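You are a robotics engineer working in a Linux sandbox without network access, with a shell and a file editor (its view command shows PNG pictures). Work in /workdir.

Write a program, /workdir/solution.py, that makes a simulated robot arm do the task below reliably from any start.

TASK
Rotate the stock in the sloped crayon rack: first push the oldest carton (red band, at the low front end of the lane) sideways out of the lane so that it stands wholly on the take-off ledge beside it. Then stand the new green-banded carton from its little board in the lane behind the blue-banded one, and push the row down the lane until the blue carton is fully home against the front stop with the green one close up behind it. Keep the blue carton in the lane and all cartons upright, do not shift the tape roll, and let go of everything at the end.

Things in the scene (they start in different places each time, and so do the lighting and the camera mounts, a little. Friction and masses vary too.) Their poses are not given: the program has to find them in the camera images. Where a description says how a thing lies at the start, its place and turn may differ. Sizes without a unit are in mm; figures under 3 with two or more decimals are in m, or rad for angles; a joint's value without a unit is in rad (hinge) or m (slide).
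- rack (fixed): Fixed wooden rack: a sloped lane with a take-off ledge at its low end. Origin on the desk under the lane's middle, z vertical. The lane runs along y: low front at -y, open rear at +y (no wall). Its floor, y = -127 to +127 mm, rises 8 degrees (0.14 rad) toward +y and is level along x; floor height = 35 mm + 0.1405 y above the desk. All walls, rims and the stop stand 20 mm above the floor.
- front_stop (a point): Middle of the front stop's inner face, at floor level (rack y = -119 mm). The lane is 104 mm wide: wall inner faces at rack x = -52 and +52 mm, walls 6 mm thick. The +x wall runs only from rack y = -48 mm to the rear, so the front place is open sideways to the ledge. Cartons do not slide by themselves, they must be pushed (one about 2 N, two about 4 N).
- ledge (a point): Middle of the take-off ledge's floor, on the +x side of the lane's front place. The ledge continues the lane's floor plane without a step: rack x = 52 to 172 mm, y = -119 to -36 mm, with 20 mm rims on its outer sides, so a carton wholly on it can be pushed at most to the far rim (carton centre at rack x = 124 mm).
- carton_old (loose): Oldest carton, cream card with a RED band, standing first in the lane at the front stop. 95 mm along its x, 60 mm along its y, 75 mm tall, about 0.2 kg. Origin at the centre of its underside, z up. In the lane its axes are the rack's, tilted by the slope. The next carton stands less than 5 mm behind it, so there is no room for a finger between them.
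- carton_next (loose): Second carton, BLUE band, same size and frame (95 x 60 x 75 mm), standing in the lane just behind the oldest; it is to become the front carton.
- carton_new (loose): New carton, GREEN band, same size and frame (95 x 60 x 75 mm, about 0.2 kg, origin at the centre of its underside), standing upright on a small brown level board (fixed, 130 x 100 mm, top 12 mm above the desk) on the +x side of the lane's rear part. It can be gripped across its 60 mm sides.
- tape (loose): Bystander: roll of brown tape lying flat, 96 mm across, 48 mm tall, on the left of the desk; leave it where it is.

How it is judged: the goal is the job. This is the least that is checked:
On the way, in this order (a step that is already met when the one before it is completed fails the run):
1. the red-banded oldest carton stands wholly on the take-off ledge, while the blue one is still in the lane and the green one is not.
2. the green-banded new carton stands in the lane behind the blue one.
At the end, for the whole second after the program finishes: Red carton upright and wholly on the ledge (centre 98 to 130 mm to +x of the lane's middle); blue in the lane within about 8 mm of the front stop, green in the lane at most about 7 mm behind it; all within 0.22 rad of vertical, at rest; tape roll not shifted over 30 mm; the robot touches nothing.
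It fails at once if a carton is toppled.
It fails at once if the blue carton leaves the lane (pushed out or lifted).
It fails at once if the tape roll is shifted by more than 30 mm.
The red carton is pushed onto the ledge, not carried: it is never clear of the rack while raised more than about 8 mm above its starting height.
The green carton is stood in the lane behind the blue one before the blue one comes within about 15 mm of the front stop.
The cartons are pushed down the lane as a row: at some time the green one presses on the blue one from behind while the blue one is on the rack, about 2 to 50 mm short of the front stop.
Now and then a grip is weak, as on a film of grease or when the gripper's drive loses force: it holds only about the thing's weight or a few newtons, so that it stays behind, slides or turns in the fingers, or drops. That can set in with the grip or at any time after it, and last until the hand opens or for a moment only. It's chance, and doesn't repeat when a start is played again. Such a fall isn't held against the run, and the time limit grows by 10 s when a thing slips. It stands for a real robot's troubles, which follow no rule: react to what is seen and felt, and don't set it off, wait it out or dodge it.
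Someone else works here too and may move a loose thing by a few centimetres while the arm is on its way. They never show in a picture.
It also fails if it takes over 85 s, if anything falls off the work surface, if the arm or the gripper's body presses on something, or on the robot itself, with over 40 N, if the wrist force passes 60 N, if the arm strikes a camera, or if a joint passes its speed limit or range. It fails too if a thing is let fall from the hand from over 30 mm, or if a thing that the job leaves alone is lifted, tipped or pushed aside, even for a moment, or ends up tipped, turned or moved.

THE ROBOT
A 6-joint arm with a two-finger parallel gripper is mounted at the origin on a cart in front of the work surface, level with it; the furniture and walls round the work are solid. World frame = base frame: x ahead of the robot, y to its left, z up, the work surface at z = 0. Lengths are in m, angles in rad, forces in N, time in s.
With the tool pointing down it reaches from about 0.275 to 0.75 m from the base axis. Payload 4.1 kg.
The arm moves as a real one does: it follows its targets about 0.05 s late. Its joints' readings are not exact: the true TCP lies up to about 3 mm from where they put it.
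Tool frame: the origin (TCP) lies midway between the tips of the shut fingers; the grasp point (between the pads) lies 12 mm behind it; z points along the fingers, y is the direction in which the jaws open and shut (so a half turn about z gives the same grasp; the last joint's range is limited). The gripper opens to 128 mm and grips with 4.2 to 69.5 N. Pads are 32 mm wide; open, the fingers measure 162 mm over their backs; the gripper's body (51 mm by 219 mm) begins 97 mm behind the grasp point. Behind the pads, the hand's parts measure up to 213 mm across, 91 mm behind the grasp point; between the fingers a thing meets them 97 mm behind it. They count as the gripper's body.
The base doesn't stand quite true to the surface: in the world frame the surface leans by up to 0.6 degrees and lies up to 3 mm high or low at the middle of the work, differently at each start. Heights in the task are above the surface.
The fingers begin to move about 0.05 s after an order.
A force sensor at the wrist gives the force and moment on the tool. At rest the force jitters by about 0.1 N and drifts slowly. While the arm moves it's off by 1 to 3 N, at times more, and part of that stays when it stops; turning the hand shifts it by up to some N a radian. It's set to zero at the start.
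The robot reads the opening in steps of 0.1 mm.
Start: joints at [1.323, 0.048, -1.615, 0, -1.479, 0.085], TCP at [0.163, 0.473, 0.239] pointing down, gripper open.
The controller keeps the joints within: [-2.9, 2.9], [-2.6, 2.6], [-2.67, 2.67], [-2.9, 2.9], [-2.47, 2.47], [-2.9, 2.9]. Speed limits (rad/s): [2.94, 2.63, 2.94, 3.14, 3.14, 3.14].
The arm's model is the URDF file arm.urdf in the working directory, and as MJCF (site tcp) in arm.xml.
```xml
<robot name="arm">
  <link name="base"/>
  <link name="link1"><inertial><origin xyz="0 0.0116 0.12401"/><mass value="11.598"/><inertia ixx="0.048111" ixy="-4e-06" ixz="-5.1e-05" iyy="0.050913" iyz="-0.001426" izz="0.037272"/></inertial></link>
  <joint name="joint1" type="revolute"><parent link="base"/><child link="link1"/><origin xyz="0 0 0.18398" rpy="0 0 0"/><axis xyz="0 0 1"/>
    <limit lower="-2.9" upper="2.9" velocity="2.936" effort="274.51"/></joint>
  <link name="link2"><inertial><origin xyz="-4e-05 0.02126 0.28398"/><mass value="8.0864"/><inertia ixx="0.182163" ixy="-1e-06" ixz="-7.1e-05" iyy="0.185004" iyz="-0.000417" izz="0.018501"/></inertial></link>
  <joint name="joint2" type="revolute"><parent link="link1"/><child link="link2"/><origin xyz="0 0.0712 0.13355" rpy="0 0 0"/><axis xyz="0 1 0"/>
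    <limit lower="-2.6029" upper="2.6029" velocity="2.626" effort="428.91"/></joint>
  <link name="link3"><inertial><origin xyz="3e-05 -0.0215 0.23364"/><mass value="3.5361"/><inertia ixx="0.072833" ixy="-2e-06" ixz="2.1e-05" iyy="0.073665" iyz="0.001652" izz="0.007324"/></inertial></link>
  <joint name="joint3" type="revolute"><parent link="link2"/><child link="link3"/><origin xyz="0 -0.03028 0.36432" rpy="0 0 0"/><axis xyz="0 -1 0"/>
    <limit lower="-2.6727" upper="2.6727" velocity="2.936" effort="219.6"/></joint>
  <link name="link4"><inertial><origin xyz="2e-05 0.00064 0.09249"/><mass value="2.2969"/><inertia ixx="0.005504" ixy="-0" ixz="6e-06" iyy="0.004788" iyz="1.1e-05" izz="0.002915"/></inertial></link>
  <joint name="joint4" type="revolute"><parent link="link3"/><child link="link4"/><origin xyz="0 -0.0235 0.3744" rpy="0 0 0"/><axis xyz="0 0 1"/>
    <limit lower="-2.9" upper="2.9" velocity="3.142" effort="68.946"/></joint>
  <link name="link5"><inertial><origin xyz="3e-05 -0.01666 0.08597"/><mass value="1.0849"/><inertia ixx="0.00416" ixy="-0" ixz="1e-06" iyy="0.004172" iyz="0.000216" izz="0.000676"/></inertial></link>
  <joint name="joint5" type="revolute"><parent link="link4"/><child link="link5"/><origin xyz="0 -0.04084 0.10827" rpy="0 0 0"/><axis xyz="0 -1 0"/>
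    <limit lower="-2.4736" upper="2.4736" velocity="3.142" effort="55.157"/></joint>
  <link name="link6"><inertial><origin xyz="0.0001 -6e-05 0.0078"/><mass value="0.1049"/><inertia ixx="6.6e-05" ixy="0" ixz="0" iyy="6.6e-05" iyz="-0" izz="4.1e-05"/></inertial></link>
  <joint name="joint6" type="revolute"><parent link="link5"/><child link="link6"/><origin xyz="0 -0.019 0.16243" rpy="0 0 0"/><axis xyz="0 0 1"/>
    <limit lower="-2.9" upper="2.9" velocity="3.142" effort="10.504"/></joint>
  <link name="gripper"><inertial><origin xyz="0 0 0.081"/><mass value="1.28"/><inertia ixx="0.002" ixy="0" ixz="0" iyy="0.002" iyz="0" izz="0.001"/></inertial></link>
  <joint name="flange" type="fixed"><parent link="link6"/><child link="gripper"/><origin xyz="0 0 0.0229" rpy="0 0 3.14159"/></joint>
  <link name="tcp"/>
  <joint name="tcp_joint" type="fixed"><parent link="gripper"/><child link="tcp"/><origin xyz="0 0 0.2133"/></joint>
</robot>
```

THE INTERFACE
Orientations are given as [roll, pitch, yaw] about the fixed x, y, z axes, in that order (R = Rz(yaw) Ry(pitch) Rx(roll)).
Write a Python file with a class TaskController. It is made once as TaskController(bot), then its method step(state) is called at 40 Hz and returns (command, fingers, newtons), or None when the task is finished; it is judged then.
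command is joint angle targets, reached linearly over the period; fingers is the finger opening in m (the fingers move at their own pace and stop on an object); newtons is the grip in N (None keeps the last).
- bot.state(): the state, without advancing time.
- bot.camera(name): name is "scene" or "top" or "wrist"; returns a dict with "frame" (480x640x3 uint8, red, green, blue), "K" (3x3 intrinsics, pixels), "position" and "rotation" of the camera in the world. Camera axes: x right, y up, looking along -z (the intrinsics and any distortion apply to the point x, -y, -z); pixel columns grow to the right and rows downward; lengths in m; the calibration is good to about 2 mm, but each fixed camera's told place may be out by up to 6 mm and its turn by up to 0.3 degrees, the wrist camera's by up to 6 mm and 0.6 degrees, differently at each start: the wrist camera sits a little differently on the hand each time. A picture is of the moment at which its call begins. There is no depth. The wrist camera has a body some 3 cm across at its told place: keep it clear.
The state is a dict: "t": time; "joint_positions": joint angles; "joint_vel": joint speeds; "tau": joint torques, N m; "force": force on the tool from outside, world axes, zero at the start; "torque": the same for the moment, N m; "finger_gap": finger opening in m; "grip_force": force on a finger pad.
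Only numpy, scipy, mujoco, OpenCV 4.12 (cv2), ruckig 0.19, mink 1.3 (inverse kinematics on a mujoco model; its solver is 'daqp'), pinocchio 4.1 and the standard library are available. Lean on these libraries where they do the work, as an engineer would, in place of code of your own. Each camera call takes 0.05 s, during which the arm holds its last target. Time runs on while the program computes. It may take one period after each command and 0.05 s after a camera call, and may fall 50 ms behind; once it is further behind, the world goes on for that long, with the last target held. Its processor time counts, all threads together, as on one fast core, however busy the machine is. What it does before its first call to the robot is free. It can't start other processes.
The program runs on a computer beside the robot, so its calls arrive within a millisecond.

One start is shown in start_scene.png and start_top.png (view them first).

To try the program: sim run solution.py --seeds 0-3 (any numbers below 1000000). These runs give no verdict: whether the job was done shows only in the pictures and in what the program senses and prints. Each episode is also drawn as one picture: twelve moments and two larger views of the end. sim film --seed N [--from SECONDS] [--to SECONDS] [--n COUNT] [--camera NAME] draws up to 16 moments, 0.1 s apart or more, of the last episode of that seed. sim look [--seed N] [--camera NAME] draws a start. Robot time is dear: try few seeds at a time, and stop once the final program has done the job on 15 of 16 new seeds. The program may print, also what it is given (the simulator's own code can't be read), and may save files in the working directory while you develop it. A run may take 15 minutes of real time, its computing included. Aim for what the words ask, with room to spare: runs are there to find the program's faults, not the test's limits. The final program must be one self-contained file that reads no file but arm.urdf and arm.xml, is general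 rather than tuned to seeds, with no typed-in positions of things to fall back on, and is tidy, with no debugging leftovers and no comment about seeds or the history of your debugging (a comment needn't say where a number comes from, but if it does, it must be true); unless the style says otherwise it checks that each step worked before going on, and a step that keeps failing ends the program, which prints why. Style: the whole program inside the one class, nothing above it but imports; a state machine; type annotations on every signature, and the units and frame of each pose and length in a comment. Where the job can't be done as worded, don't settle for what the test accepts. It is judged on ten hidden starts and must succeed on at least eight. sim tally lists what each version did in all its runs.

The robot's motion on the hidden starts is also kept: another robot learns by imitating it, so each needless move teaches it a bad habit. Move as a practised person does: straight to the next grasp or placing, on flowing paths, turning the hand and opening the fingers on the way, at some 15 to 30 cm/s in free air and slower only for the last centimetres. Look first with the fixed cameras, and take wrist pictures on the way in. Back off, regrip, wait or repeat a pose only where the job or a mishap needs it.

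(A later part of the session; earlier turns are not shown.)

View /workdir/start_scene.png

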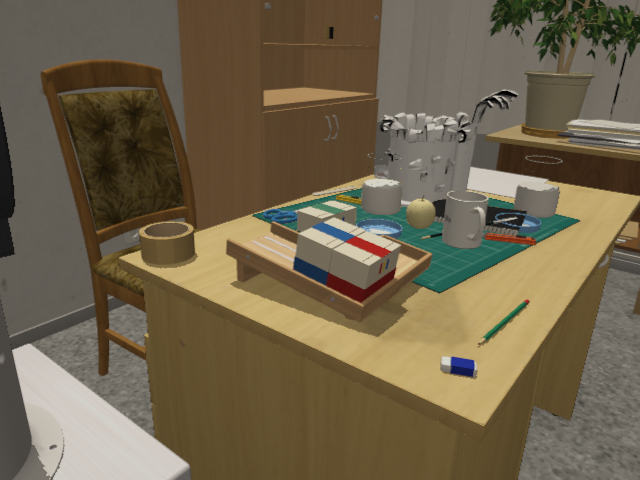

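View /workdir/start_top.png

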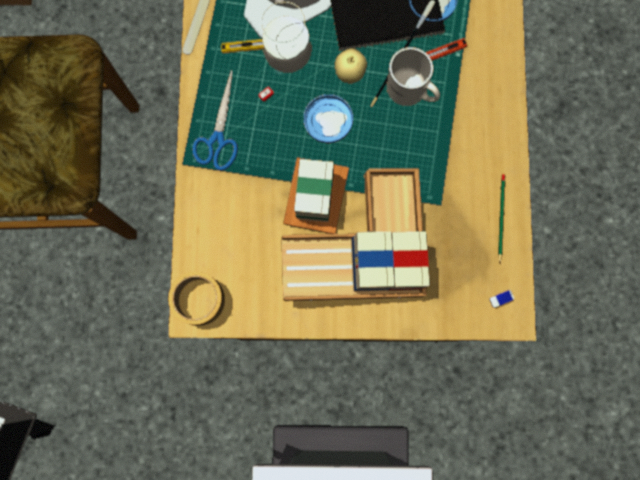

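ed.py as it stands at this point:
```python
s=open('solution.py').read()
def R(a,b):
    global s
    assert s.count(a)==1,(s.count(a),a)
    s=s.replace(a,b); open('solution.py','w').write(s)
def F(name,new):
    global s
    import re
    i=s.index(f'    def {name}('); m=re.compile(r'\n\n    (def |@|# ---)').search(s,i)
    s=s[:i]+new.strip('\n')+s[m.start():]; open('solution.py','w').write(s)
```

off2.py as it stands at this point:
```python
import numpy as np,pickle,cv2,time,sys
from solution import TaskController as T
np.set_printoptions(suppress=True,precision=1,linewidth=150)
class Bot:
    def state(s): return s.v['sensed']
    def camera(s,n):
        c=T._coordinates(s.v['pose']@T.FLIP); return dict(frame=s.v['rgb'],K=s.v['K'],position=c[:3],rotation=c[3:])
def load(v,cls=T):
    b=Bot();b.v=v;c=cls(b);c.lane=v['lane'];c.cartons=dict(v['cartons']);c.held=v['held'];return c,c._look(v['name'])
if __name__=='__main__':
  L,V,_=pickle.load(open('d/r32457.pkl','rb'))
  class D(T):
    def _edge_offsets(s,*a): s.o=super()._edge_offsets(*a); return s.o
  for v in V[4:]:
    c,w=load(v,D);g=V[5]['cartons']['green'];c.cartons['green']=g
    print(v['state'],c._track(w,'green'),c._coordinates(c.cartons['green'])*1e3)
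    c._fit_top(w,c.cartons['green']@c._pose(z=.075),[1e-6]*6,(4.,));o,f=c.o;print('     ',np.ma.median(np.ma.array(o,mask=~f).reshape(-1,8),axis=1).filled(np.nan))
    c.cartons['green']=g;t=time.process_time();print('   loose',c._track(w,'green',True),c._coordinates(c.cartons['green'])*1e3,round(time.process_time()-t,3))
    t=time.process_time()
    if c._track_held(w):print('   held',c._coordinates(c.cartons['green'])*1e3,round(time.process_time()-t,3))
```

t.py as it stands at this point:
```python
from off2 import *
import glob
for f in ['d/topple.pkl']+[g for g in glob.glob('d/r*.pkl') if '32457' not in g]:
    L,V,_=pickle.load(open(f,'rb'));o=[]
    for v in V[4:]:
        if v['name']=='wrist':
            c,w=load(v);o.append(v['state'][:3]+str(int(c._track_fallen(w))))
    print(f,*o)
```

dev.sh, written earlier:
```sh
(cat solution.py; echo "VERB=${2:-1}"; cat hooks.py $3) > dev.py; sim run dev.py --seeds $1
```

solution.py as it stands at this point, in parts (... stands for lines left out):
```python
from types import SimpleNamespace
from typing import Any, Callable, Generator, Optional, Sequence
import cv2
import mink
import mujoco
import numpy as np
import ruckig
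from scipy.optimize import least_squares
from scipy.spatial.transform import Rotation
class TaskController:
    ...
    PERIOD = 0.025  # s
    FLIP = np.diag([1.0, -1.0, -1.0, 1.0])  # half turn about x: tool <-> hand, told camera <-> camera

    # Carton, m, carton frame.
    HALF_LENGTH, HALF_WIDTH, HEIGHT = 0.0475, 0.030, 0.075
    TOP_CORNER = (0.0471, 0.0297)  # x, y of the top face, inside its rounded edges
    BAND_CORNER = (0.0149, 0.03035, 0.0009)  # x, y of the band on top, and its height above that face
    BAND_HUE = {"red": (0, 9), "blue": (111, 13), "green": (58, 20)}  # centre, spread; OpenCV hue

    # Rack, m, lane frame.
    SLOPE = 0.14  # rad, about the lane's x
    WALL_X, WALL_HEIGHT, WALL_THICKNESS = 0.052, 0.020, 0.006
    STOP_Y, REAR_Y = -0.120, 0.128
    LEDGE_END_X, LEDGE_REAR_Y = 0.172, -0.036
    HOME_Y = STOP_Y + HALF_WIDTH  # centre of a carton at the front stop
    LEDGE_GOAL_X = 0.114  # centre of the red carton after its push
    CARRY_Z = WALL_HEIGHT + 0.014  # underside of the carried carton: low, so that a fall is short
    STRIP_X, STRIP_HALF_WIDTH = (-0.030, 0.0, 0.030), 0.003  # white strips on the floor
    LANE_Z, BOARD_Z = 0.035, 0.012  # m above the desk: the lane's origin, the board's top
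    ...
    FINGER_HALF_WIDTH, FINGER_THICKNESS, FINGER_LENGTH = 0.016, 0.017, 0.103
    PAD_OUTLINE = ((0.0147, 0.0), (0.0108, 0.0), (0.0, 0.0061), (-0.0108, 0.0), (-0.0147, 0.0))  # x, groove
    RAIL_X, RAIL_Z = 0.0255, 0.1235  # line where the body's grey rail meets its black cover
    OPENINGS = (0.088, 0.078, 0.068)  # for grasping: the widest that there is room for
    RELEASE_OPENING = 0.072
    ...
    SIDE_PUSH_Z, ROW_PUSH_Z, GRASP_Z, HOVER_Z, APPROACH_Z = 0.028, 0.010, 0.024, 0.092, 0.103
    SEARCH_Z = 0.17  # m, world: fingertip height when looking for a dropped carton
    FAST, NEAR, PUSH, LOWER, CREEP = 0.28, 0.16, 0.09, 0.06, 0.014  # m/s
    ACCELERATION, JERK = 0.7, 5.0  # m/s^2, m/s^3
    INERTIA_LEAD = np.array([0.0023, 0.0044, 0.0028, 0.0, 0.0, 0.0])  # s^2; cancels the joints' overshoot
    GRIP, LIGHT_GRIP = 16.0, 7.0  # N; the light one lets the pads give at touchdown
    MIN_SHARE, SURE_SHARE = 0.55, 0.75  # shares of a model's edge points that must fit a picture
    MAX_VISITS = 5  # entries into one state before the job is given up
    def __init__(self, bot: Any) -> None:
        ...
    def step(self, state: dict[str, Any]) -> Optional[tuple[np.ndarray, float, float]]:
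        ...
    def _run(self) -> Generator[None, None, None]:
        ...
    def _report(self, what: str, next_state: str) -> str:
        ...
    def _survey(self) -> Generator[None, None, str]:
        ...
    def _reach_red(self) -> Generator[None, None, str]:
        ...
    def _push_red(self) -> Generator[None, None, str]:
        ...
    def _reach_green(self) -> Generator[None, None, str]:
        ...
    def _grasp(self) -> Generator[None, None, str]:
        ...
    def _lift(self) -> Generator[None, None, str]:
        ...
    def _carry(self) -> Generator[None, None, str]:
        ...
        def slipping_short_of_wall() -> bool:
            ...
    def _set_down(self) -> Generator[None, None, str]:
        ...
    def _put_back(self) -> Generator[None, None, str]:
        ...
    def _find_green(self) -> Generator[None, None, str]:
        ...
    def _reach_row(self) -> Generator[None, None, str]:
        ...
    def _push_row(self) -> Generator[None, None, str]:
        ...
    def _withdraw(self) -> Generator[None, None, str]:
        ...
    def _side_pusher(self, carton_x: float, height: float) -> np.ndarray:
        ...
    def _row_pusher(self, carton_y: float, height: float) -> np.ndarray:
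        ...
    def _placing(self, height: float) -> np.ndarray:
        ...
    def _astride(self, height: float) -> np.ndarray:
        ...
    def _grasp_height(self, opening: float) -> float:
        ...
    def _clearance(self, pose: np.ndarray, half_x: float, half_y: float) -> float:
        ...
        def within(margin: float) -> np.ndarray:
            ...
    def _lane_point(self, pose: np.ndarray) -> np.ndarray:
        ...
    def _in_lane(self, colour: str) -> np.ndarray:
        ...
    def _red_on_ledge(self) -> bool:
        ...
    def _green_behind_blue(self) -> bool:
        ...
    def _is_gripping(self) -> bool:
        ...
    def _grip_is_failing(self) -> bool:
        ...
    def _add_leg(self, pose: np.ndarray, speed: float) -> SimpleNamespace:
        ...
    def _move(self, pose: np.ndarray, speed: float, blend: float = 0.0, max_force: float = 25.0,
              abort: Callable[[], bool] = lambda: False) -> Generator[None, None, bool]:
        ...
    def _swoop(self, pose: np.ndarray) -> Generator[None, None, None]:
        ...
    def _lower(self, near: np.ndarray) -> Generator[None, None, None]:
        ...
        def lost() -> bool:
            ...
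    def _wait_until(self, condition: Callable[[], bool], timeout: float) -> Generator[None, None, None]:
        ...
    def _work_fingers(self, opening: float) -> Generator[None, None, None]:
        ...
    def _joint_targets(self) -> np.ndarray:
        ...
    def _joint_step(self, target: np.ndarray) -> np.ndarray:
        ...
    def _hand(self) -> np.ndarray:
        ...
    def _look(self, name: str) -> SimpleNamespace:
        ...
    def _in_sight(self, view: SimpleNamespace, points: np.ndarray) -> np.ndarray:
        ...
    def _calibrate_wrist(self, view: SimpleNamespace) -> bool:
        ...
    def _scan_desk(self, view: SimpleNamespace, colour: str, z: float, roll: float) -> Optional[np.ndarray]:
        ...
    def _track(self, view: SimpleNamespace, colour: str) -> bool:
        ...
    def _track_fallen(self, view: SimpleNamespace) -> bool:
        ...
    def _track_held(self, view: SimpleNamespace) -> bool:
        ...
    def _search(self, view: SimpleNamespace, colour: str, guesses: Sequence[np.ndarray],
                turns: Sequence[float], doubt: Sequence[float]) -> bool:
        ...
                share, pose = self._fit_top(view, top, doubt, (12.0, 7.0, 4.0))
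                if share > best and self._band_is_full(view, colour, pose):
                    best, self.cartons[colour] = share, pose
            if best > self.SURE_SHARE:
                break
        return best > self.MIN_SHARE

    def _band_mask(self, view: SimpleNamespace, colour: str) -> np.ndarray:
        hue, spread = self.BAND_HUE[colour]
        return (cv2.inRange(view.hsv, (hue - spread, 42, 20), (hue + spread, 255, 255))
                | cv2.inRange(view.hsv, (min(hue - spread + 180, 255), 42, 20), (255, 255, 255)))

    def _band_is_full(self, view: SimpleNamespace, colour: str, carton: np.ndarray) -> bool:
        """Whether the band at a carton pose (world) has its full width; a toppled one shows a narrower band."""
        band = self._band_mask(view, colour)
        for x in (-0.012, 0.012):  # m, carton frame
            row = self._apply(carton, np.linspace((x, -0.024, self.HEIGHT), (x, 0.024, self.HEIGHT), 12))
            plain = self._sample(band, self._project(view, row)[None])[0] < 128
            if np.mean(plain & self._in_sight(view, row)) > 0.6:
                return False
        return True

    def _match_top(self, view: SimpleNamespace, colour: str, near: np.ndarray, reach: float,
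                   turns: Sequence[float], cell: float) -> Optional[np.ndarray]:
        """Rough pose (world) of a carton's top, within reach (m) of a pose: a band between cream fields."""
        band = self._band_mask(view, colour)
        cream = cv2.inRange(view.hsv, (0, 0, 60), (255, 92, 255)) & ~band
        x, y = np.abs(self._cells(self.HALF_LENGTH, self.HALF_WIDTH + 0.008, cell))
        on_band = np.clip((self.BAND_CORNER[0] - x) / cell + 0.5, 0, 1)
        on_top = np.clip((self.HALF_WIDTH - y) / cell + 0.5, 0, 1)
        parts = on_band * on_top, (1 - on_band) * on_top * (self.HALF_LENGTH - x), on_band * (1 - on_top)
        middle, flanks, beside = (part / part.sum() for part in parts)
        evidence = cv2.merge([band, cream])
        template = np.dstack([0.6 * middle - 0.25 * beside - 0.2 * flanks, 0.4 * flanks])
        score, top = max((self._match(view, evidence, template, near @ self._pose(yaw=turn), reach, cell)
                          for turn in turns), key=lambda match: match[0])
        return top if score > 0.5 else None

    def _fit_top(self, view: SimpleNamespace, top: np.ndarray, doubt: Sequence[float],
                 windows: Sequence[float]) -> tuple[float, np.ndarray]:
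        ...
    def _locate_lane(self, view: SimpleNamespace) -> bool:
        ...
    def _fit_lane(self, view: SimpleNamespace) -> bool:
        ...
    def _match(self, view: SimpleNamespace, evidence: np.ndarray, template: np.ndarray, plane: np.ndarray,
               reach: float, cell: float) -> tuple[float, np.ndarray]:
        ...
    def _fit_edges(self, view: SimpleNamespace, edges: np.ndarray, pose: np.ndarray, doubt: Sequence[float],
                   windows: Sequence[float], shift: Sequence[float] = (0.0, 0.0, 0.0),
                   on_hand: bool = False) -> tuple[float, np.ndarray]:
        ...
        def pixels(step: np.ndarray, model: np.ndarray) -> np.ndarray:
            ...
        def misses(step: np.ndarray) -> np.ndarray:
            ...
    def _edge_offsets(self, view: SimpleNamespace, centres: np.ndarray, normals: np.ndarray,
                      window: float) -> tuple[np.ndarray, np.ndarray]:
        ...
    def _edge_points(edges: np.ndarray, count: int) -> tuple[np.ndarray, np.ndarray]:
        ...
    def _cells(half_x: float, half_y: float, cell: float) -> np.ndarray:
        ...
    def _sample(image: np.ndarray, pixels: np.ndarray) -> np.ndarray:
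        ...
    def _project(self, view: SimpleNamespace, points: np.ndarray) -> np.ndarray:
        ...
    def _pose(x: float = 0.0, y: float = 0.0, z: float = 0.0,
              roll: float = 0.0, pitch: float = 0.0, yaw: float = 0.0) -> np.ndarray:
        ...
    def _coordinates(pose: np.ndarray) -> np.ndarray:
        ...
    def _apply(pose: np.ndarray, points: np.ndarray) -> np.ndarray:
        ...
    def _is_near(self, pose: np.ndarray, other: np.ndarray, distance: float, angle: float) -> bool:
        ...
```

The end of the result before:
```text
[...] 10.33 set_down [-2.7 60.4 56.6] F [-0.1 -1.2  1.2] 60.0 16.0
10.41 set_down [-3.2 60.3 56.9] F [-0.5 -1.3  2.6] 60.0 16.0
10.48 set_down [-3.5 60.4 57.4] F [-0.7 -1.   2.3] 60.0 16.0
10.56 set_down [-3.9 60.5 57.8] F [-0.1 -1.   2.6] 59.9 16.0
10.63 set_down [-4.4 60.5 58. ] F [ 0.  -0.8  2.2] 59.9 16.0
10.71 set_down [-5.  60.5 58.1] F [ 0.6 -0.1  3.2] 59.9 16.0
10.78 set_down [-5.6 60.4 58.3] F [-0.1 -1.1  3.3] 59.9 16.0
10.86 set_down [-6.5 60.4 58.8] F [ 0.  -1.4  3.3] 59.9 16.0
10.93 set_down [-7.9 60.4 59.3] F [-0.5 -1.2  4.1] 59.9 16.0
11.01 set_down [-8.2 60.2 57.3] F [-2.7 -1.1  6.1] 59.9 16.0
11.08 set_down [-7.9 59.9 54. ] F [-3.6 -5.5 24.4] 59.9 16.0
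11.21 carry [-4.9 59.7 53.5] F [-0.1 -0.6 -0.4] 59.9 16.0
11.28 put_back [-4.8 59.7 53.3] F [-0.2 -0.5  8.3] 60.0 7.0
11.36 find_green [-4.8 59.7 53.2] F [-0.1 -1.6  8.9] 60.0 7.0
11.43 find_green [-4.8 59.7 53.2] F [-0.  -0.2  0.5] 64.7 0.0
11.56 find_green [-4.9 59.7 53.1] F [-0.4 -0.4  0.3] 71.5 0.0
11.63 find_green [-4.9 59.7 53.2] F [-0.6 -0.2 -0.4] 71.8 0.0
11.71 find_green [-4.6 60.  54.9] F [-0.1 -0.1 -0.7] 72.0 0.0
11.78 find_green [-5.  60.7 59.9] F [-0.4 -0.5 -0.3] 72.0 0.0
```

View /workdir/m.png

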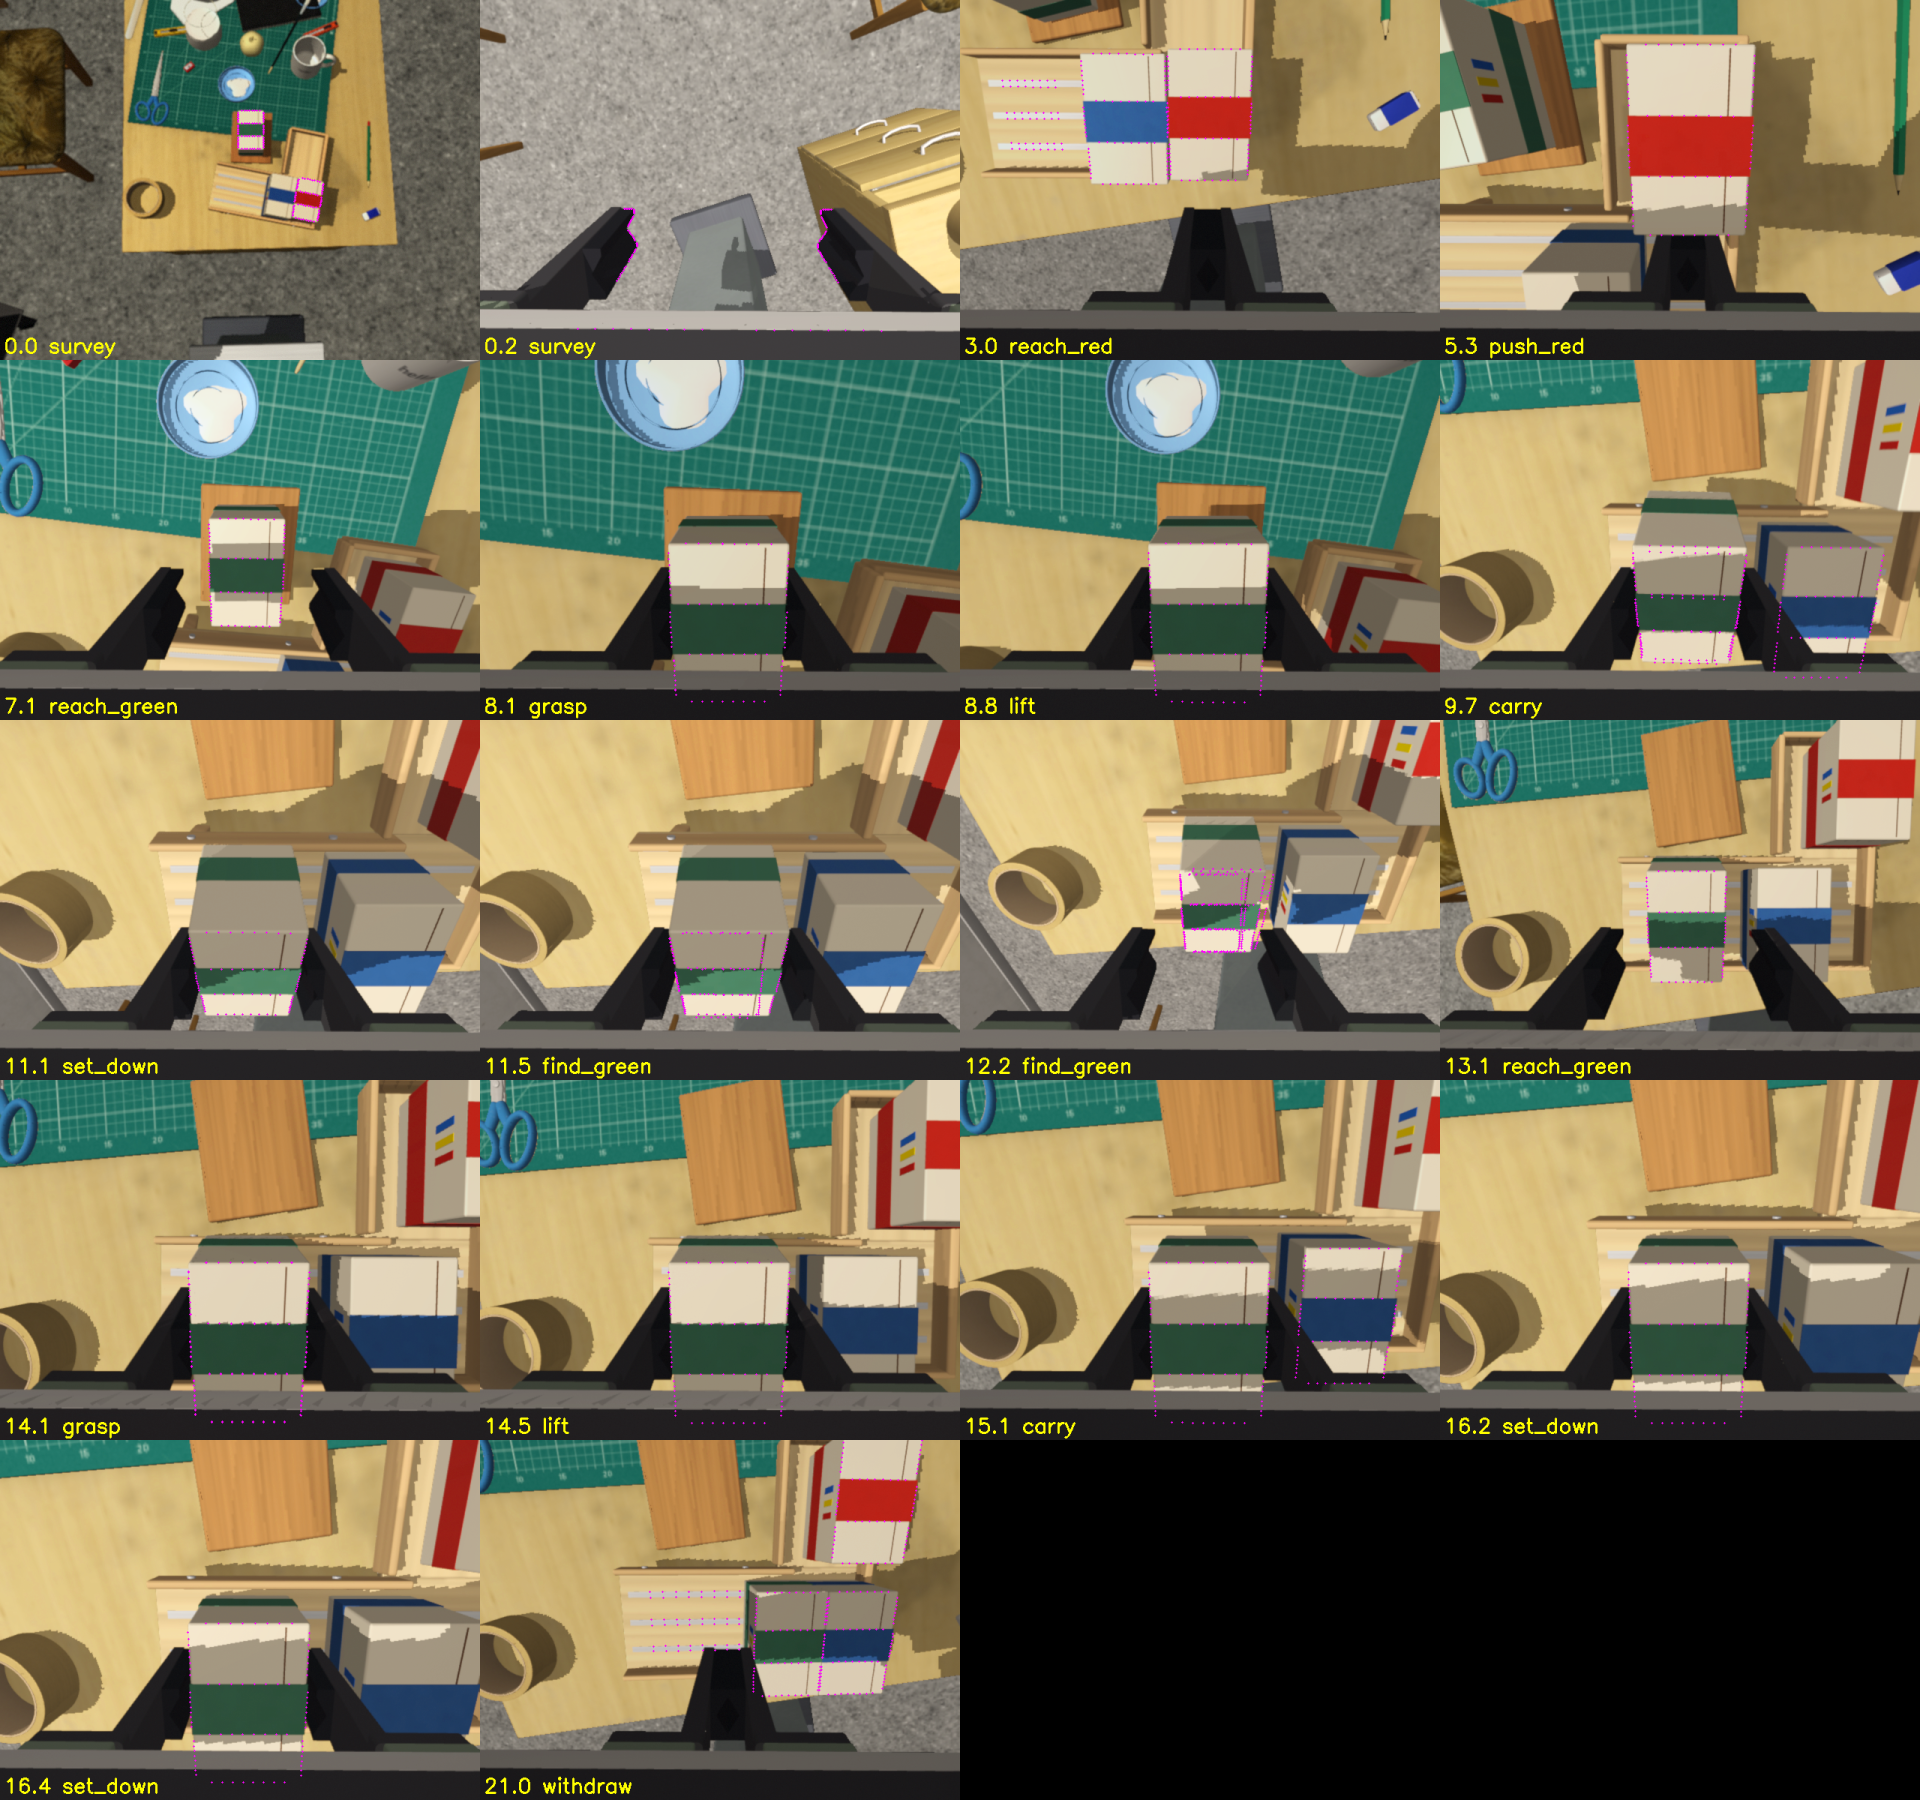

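```bash
cd /workdir; python3 - <<'E'
from ed import *
R("""            return self._report("the carton slid in the fingers", "set_down")
""","""            still_square = self._is_near(gripped, self.held, self.CARRY_Z, 0.10)
            return self._report("the carton slid in the fingers", "set_down" if still_square else "put_back")
""")
R('"the carton caught on a wall", "carry"','"the carton caught on a wall", "lift"')
R("""        astride = self._astride(np.linalg.solve(self._astride(0.0), self._hand())[2, 3])  # world, at this height
        if seen and self._is_near(astride, self._hand(), 0.008, 0.12):
            self._add_leg(astride, self.NEAR)
""","""        if seen and self._green_fits_jaws():
""")
R("""            if green is None:
                return self._report("the green carton stands upright nowhere in sight", "failed")
            self.cartons["green"] = green
            yield from self._move(green @ self._pose(z=self.SEARCH_Z - self.BOARD_Z), self.FAST)
            return "find_green"
""","""            if green is not None:
                self.cartons["green"] = green
                yield from self._move(green @ self._pose(z=self.SEARCH_Z - self.BOARD_Z), self.FAST)
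            if green is None or not self._track_fallen(self._look("wrist")):
                return self._report("the green carton has toppled or is out of sight", "failed")
""")
R("    def _is_gripping(",'''    def _green_fits_jaws(self) -> bool:
        """Whether the open fingers can go straight to their grasp without meeting the carton."""
        centre = self.cartons["green"] @ self._pose(z=self.HEIGHT / 2)  # world
        x, y, _, roll, _, yaw = self._coordinates(np.linalg.inv(self._hand()) @ centre)  # hand frame
        room = self.sensed["finger_gap"] / 2 - self.HALF_WIDTH - 0.001  # m, hand y
        return bool(abs(x) < 0.03 and abs(y) + self.HEIGHT / 2 * np.hypot(roll, yaw) < room)

    def _is_gripping(''')
E
for s in $(seq 12 59); do p=$(sim look --seed $s --camera top | awk '{print $2}'); cp $p d/top$s.png; done
cat > t.py <<'E'
from off2 import *
v=dict(pickle.load(open('d/r31212.pkl','rb'))[1][0]);ims=[]
class D(T):
    def _fit_edges(s,*a,**k): r=super()._fit_edges(*a,**k); s.sh=r[0]; return r
    def _match(s,*a): r=super()._match(*a); s.sc=max(s.sc,r[0]); return r
S=[]
for i in range(12,60):
    im=cv2.imread(f'd/top{i}.png');v['rgb']=im[...,::-1].copy();c,w=load(v,D);o=[]
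    for k,z,r in(('red',.0224,.14),('green',.012,0)):
        c.sc=c.sh=0;p=c._scan_desk(w,k,z,r);o+=[c.sc,c.sh]
        if p is None:print(i,k,'none',o);continue
        cv2.polylines(im,[np.int32(c._project(w,c._apply(p,np.array([(-1,-1,1),(1,-1,1),(1,1,1),(-1,1,1)])*[.0475,.03,.075])))],True,(255,0,255),1)
    ims.append(im[110:330,250:500]);S.append(o)
print(np.sort(np.array(S)*100,0)[:4])
cv2.imwrite('m.png',np.vstack([np.hstack(ims[k:k+8]) for k in range(0,48,8)]))
E
python3 t.py; sh dev.sh 2 0 inj.py; sh dev.sh 5-7 0 inj.py
```

View /workdir/m.png

```text
17 green none [0.8875391483306885, 1.0, 0.4689045548439026, 0]
35 green none [0.897596001625061, 0.95, 0.4976746439933777, 0]
[[87.9 91.2 46.9  0. ]
 [88.  95.  49.8  0. ]
 [88.4 97.5 77.9 82.5]
 [88.5 97.5 84.9 91.2]]
unused [] missing set()
seed 2: ran (19.1 s, 0.1 s of it while the program computed)
  peaks (forces smoothed over 0.04 s; joint_speed as a share of its limit): {'wrist_N': 7.15, 'joint_speed': 0.31}
  printed:
    ('drop', 62)
    9.6 s, carry: the carton slid in the fingers -> put_back
    log 30798
    lane dx [-1.5  2.1] red[113.6 -91.    0. ] green[ -0.9 -31.1  -1.3] blue[ -4.2 -91.4  -0.6] {'lift': 10, 'put_back': 7, 'find_green': 12, 'set_down': 7, 'push_row': 7}
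    17.7 s, withdraw: the stock is rotated -> done
    log 30798
seed 2 drawn, picture: /workdir/pics/film_30_2.png
1 run
unused [] missing set()
seed 5: ran (20.69 s, 0.14 s of it while the program computed)
  peaks (forces smoothed over 0.04 s; joint_speed as a share of its limit): {'wrist_N': 8.17, 'joint_speed': 0.3}
  printed:
    ('drop', 125)
    9.0 s, carry: the grip gave way or the carton met something -> put_back
    log 30098
    lane dx [-1.3  2. ] red[113.6 -91.   -0.9] green[ -0.7 -31.   -1.9] blue[ -4.4 -91.4  -1.8] {'set_down': 12, 'push_row': 7}
    19.3 s, withdraw: the stock is rotated -> done
    log 30098
seed 6: ran (18.47 s, 0.12 s of it while the program computed)
  peaks (forces smoothed over 0.04 s; joint_speed as a share of its limit): {'wrist_N': 5.7, 'joint_speed': 0.32}
  printed:
    ('lane', -7)
    10.5 s, set_down: the carton caught on a wall -> lift
    lane dx [-0. -0.] red[118.  -90.6  -0.7] green[  1.2 -30.5   0. ] blue[  2.3 -91.3  -0.6] {'push_row': 8}
    17.1 s, withdraw: the stock is rotated -> done
    log 31827
seed 7: ran (17.66 s, 0.13 s of it while the program computed)
  peaks (forces smoothed over 0.04 s; joint_speed as a share of its limit): {'wrist_N': 11.07, 'joint_speed': 0.32}
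  printed:
    ('shift', 0)
    7.3 s, reach_green: the green carton has been moved -> reach_green
    lane dx [-1.   2.9] red[113.5 -91.   -1.2] green[ -0.2 -30.8  -1.5] blue[  0.3 -91.6  -2.2] {'grasp': 7, 'set_down': 14, 'push_row': 11, 'withdraw': 8}
    16.3 s, withdraw: the stock is rotated -> done
    log 31917
seed 5 drawn, picture: /workdir/pics/film_33_5.png
seed 6 drawn, picture: /workdir/pics/film_33_6.png
seed 7 drawn, picture: /workdir/pics/film_33_7.png
3 run
```

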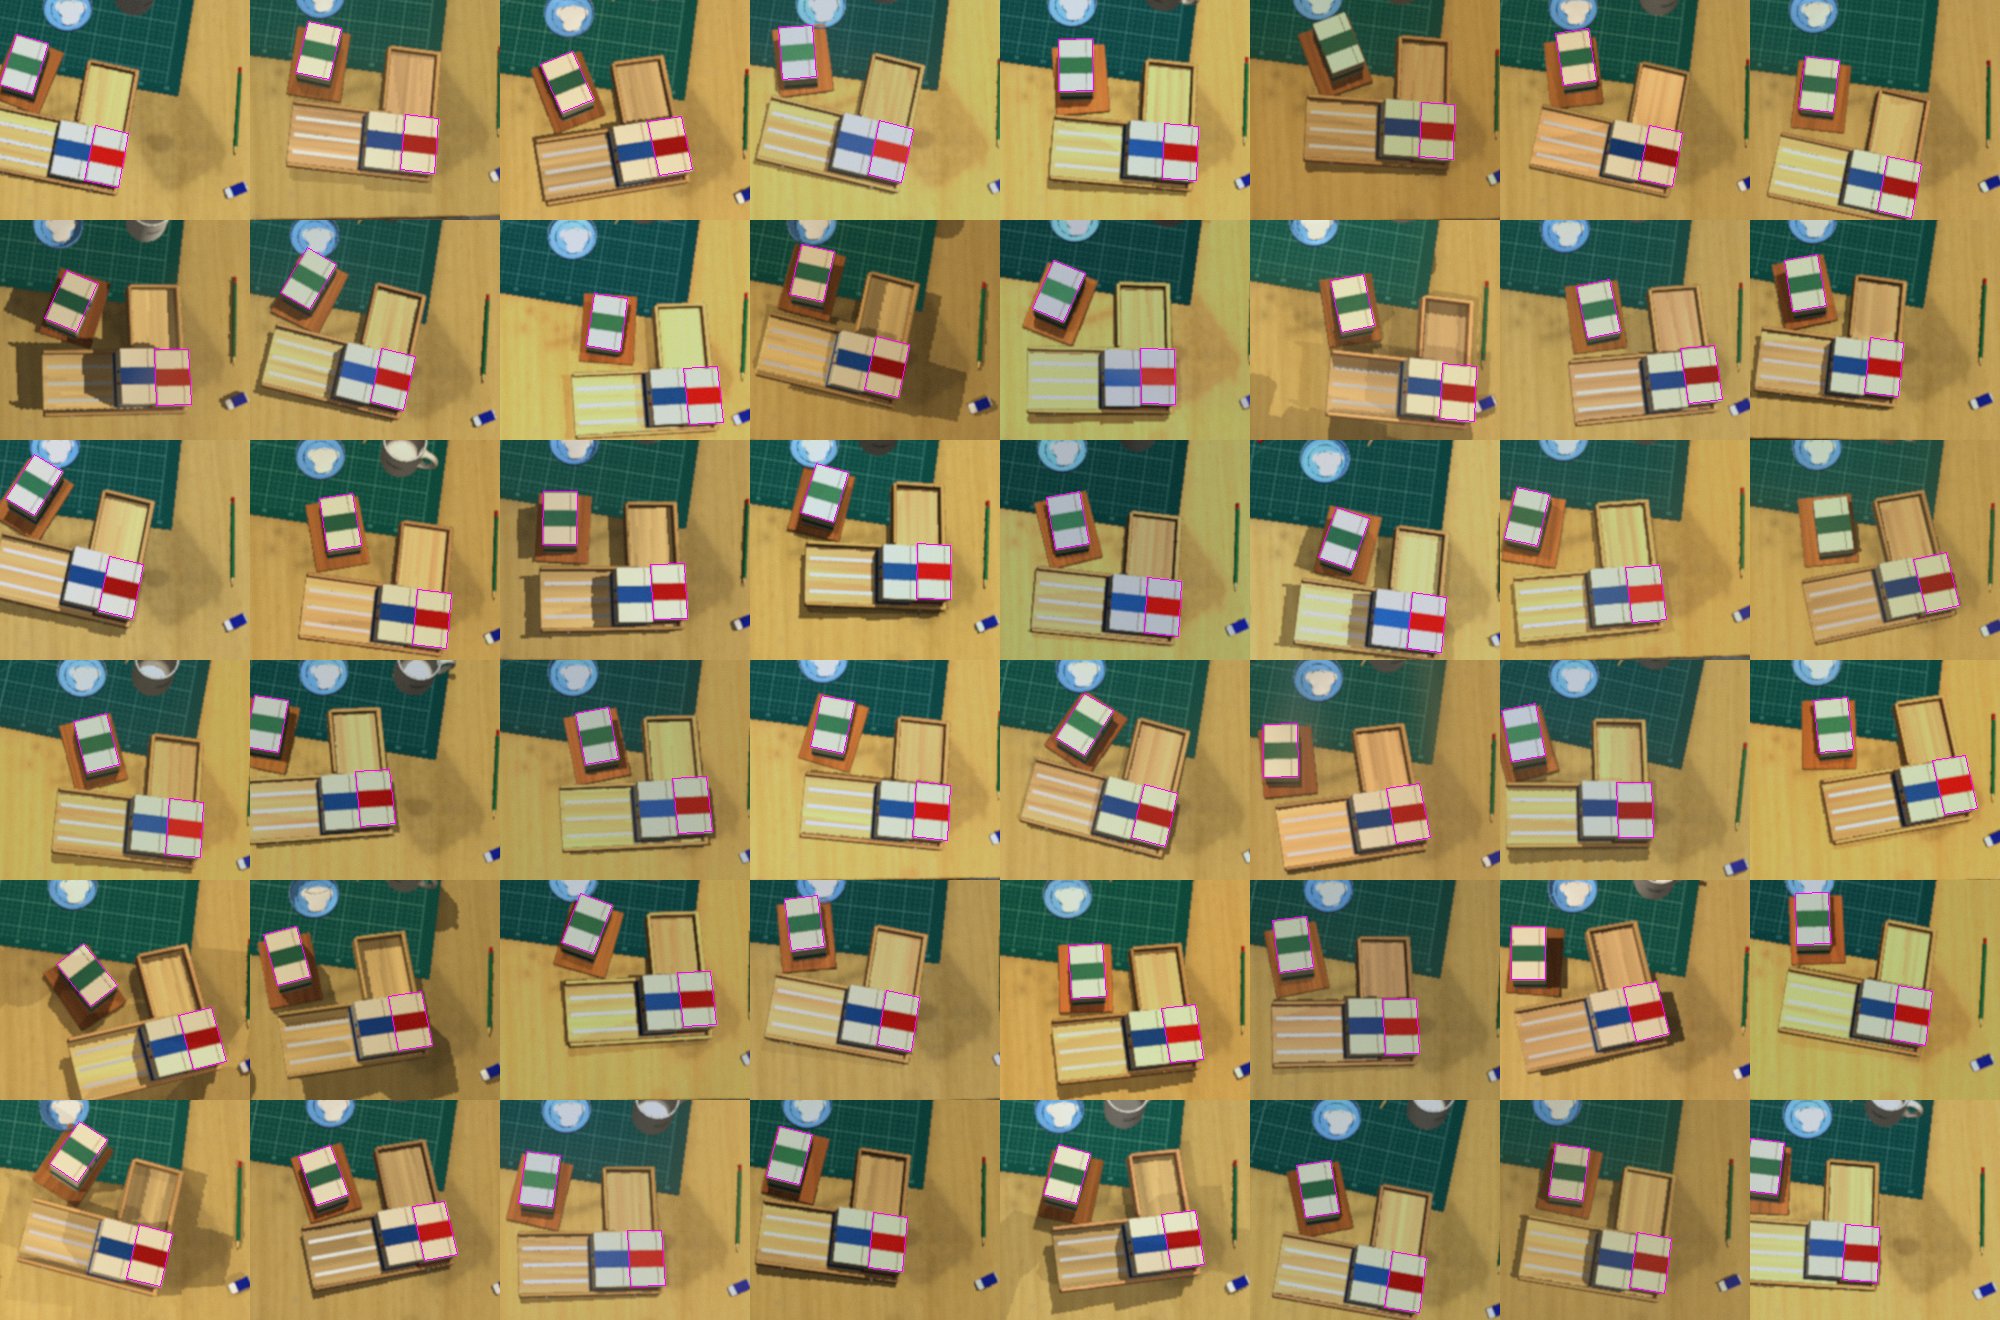

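```bash
cd /workdir; python3 - <<'E'
from ed import *
R("""    BAND_HUE = {"red": (0, 9), "blue": (111, 13), "green": (58, 20)}  # centre, spread; OpenCV hue
""","""
    # Band colours: OpenCV hue and its spread; strong and weak RGB channel; the share by which
    # the weak channel falls short of the strong one on cream card (at most) and on a sure band.
    BANDS = {"red": (0, 10, 0, 1, 0.20, 0.40),
             "blue": (118, 22, 2, 0, 0.10, 0.26),
             "green": (58, 22, 1, 0, 0.09, 0.20)}
""")
F('_band_mask','''
    def _band_mask(self, view: SimpleNamespace, colour: str) -> np.ndarray:
        """How much each pixel looks like the band, 0 to 255; graded, since tinted light and glare shift colours."""
        hue, spread, strong, weak, plain, sure = self.BANDS[colour]
        hues = np.abs((np.arange(256) - hue + 90) % 180 - 90) <= spread
        contrast = 1.0 - view.rgb[..., weak] / (view.rgb[..., strong] + 1e-3)
        grade = np.uint8(255 * np.clip((contrast - plain) / (sure - plain), 0, 1))
        return grade * cv2.LUT(view.hsv[..., 0], np.uint8(hues))
''')
R("(0, 0, 60), (255, 92, 255)","(0, 0, 50), (255, 105, 255)")
R("[0] < 128","[0] < 64")
E
for s in $(seq 60 99); do p=$(sim look --seed $s --camera top | awk '{print $2}'); cp $p d/top$s.png; done
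sed -i 's/range(12,60)/range(12,100)/; s/^print(np.sort.*/print(np.sort(np.array(S)*100,0)[:5],12+np.argsort(S,0)[:5])/; s/range(0,48,8)/range(48,88,8)/' t.py; python3 t.py
for s in 17 23 24; do sh dev.sh $s; done
```

View /workdir/m.png

```text
[[86.7 83.8 80.5 82.5]
 [88.1 91.2 86.  86.2]
 [88.9 95.  86.  91.2]
 [89.2 96.2 87.3 91.2]
 [89.5 97.5 87.8 91.2]] [[71 75 17 20]
 [27 31 77 17]
 [48 35 41 26]
 [51 77 55 38]
 [18 59 73 60]]
unused [] missing set()
seed 17: ran (17.24 s, 0.22 s of it while the program computed)
  peaks (forces smoothed over 0.04 s; joint_speed as a share of its limit): {'wrist_N': 10.46, 'joint_speed': 0.32}
  printed:
    lane dx [-1.1  2. ] red[113.7 -91.   -1.6] green[  0.1 -30.5  -1.1] blue[ -1.3 -91.5  -2.2] {'set_down': 14, 'push_row': 10, 'withdraw': 7}
    15.9 s, withdraw: the stock is rotated -> done
    log 31843
    0.29 survey fix True [ 0.5  1.   6.1  0.2 -2.4 -6.4] green [ 148.5   70.6  -33.2 -127.9   57.1  417.7]
    3.34 reach_red red True 0.9 1.0 [  6.  -91.2  -0.1  -0.    0.    3.6]
    3.34 reach_red blue True 0.9 0.97 [  8.1 -30.1   0.7   0.    0.    3.4]
    3.34 reach_red lane True [527.8 -68.7  35.5 140.   -0.4 -67.3]
    5.64 push_red red True 0.89 1.0 [114.2 -90.7  -0.7   0.    0.    0.7]
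    7.42 reach_green green True 0.87 0.99 [ 147.2   71.4  -32.2 -127.9   57.2  415.6]
    8.47 grasp green True 0.86 0.98 [ 147.8   71.2  -31.7 -127.8   57.3  416.6]
    8.47 grasp held True 0.85 0.98 [  0.4 -23.4  -0. ] [ 147.8   71.2  -31.7 -127.8   57.3  416.6]
    9.14 lift held True 0.85 0.98 [  0.4 -23.4  -0. ] [ 148.4   80.2   30.8 -128.5   55.1  417.2]
    10.09 carry held True 0.85 0.91 [  0.4 -23.4  -0. ] [ 5.9 61.6 33.4 -8.3  7.6 25.4]
    10.09 carry blue True 0.77 1.0 [ -0.  -28.3  -0.8   0.    0.    1.1]
    11.19 set_down held True 0.85 0.88 [  0.4 -23.4  -0. ] [ 0.7 60.2  0.6 -0.1 -1.4  0.2]
    11.39 set_down green True 0.86 0.93 [ 0.9 60.1  0.7 -0.   0.   1.2]
    15.89 withdraw green True 0.87 0.98 [  0.1 -30.5  -1.1   0.    0.   -3.2]
    15.89 withdraw blue True 0.89 1.0 [ -1.3 -91.5  -2.2   0.    0.   -0.2]
    15.89 withdraw red True 0.86 1.0 [113.7 -91.   -1.6   0.    0.   -1. ]
seed 17 drawn, picture: /workdir/pics/film_34_17.png
1 run
unused [] missing set()
seed 23: ran (17.0 s, 0.2 s of it while the program computed)
  peaks (forces smoothed over 0.04 s; joint_speed as a share of its limit): {'wrist_N': 11.45, 'joint_speed': 0.32}
  printed:
    lane dx [-0.9  1.5] red[113.4 -91.6  -0.4] green[ -0.3 -30.6  -0.9] blue[ -2.9 -90.7   0.5] {'grasp': 8, 'set_down': 15, 'push_row': 8}
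    15.6 s, withdraw: the stock is rotated -> done
    log 30282
    0.18 survey fix True [-0.8 -3.1  5.6  6.1 -2.9 -3. ] green [ 139.2   61.5  -31.9 -140.     1.     7. ]
    3.01 reach_red red True 0.89 1.0 [ -0.6 -84.2   2.2   0.   -0.    3.9]
    3.01 reach_red blue True 0.9 0.91 [ -3.6 -22.8   2.2  -0.   -0.    5.2]
    3.01 reach_red lane True [ 520.    -9.6   38.   140.    -0.5 -196.3]
    5.28 push_red red True 0.89 0.97 [114.1 -90.6   1.1  -0.   -0.   -0.6]
    7.01 reach_green green True 0.89 1.0 [ 138.4   61.6  -31.1 -140.     0.9    2.4]
    8.06 grasp green True 0.87 0.95 [ 138.8   61.8  -30.8 -140.     1.1    4.5]
    8.06 grasp held True 0.87 0.95 [  0.5 -23.4  -0.4] [ 138.8   61.8  -30.8 -140.     1.1    4.5]
    8.71 lift held True 0.87 0.93 [  0.5 -23.4  -0.4] [ 139.6   70.3   28.  -139.3   -1.4    4.7]
    9.63 carry held True 0.87 0.84 [  0.5 -23.4  -0.4] [ 5.5 60.3 33.5 -9.1  3.7 -0.5]
    9.63 carry blue True 0.79 0.98 [ -2.2 -28.4   0.4  -0.    0.    4.4]
    10.78 set_down held True 0.87 0.82 [  0.5 -23.4  -0.4] [ 0.6 60.3 -0.1  0.4 -1.2  0.3]
    10.98 set_down green True 0.87 0.84 [ 0.6 60.3  0.4 -0.  -0.  -0.3]
    15.56 withdraw green True 0.86 0.98 [ -0.3 -30.6  -0.9   0.    0.   -3.7]
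    15.56 withdraw blue True 0.89 0.97 [ -2.9 -90.7   0.5  -0.    0.   -3.4]
    15.56 withdraw red True 0.88 0.84 [113.4 -91.6  -0.4   0.   -0.    0.6]
seed 23 drawn, picture: /workdir/pics/film_35_23.png
1 run
unused [] missing set()
seed 24: ran (16.87 s, 0.1 s of it while the program computed)
  peaks (forces smoothed over 0.04 s; joint_speed as a share of its limit): {'wrist_N': 11.23, 'joint_speed': 0.38}
  printed:
    lane dx [-1.1  3.7] red[113.2 -90.9  -1.5] green[ -0.8 -30.6  -2.1] blue[ -5.2 -91.8  -3.5] {'set_down': 15, 'push_row': 12, 'withdraw': 7}
    15.5 s, withdraw: the stock is rotated -> done
    log 31443
    0.17 survey fix True [ 4.   3.4  0.9 -1.7  2.   5.8] green [ 151.3   64.5  -32.3 -128.6  -55.6 -405.9]
    2.98 reach_red red True 0.9 1.0 [  5.6 -96.8   0.4  -0.   -0.   -6.1]
    2.98 reach_red blue True 0.9 0.99 [  3.1 -35.8   1.6   0.   -0.   -4. ]
    2.98 reach_red lane True [480.7 -12.4  35.6 140.    0.9   0.4]
    5.25 push_red red True 0.9 1.0 [113.9 -90.7  -0.4   0.   -0.   -0.9]
    7.03 reach_green green True 0.9 1.0 [ 150.    66.4  -31.4 -128.3  -56.2 -404.2]
    8.07 grasp green True 0.82 0.98 [ 150.3   65.7  -30.5 -128.3  -56.2 -404.1]
    8.07 grasp held True 0.82 0.98 [  0.5 -23.1  -0. ] [ 150.3   65.7  -30.5 -128.3  -56.2 -404.1]
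    8.72 lift held True 0.82 0.98 [  0.5 -23.1  -0. ] [ 151.    74.2   28.6 -127.1  -58.2 -403.8]
    9.68 carry held True 0.82 0.97 [  0.5 -23.1  -0. ] [  7.3  61.1  34.   -9.4  -1.8 -24.3]
    9.68 carry blue True 0.8 0.98 [ -4.  -28.5  -1.7   0.    0.    1.4]
    10.82 set_down held True 0.82 0.98 [  0.5 -23.1  -0. ] [ 0.6 60.1 -0.1  0.2 -1.1  0.4]
    11.03 set_down green True 0.82 0.98 [ 0.3 60.1  0.4  0.   0.   1.3]
    15.53 withdraw green True 0.88 0.99 [ -0.8 -30.6  -2.1   0.    0.   -4. ]
    15.53 withdraw blue True 0.9 0.96 [ -5.2 -91.8  -3.5   0.    0.   -3.6]
    15.53 withdraw red True 0.87 1.0 [113.2 -90.9  -1.5   0.   -0.   -3.1]
seed 24 drawn, picture: /workdir/pics/film_36_24.png
1 run
```

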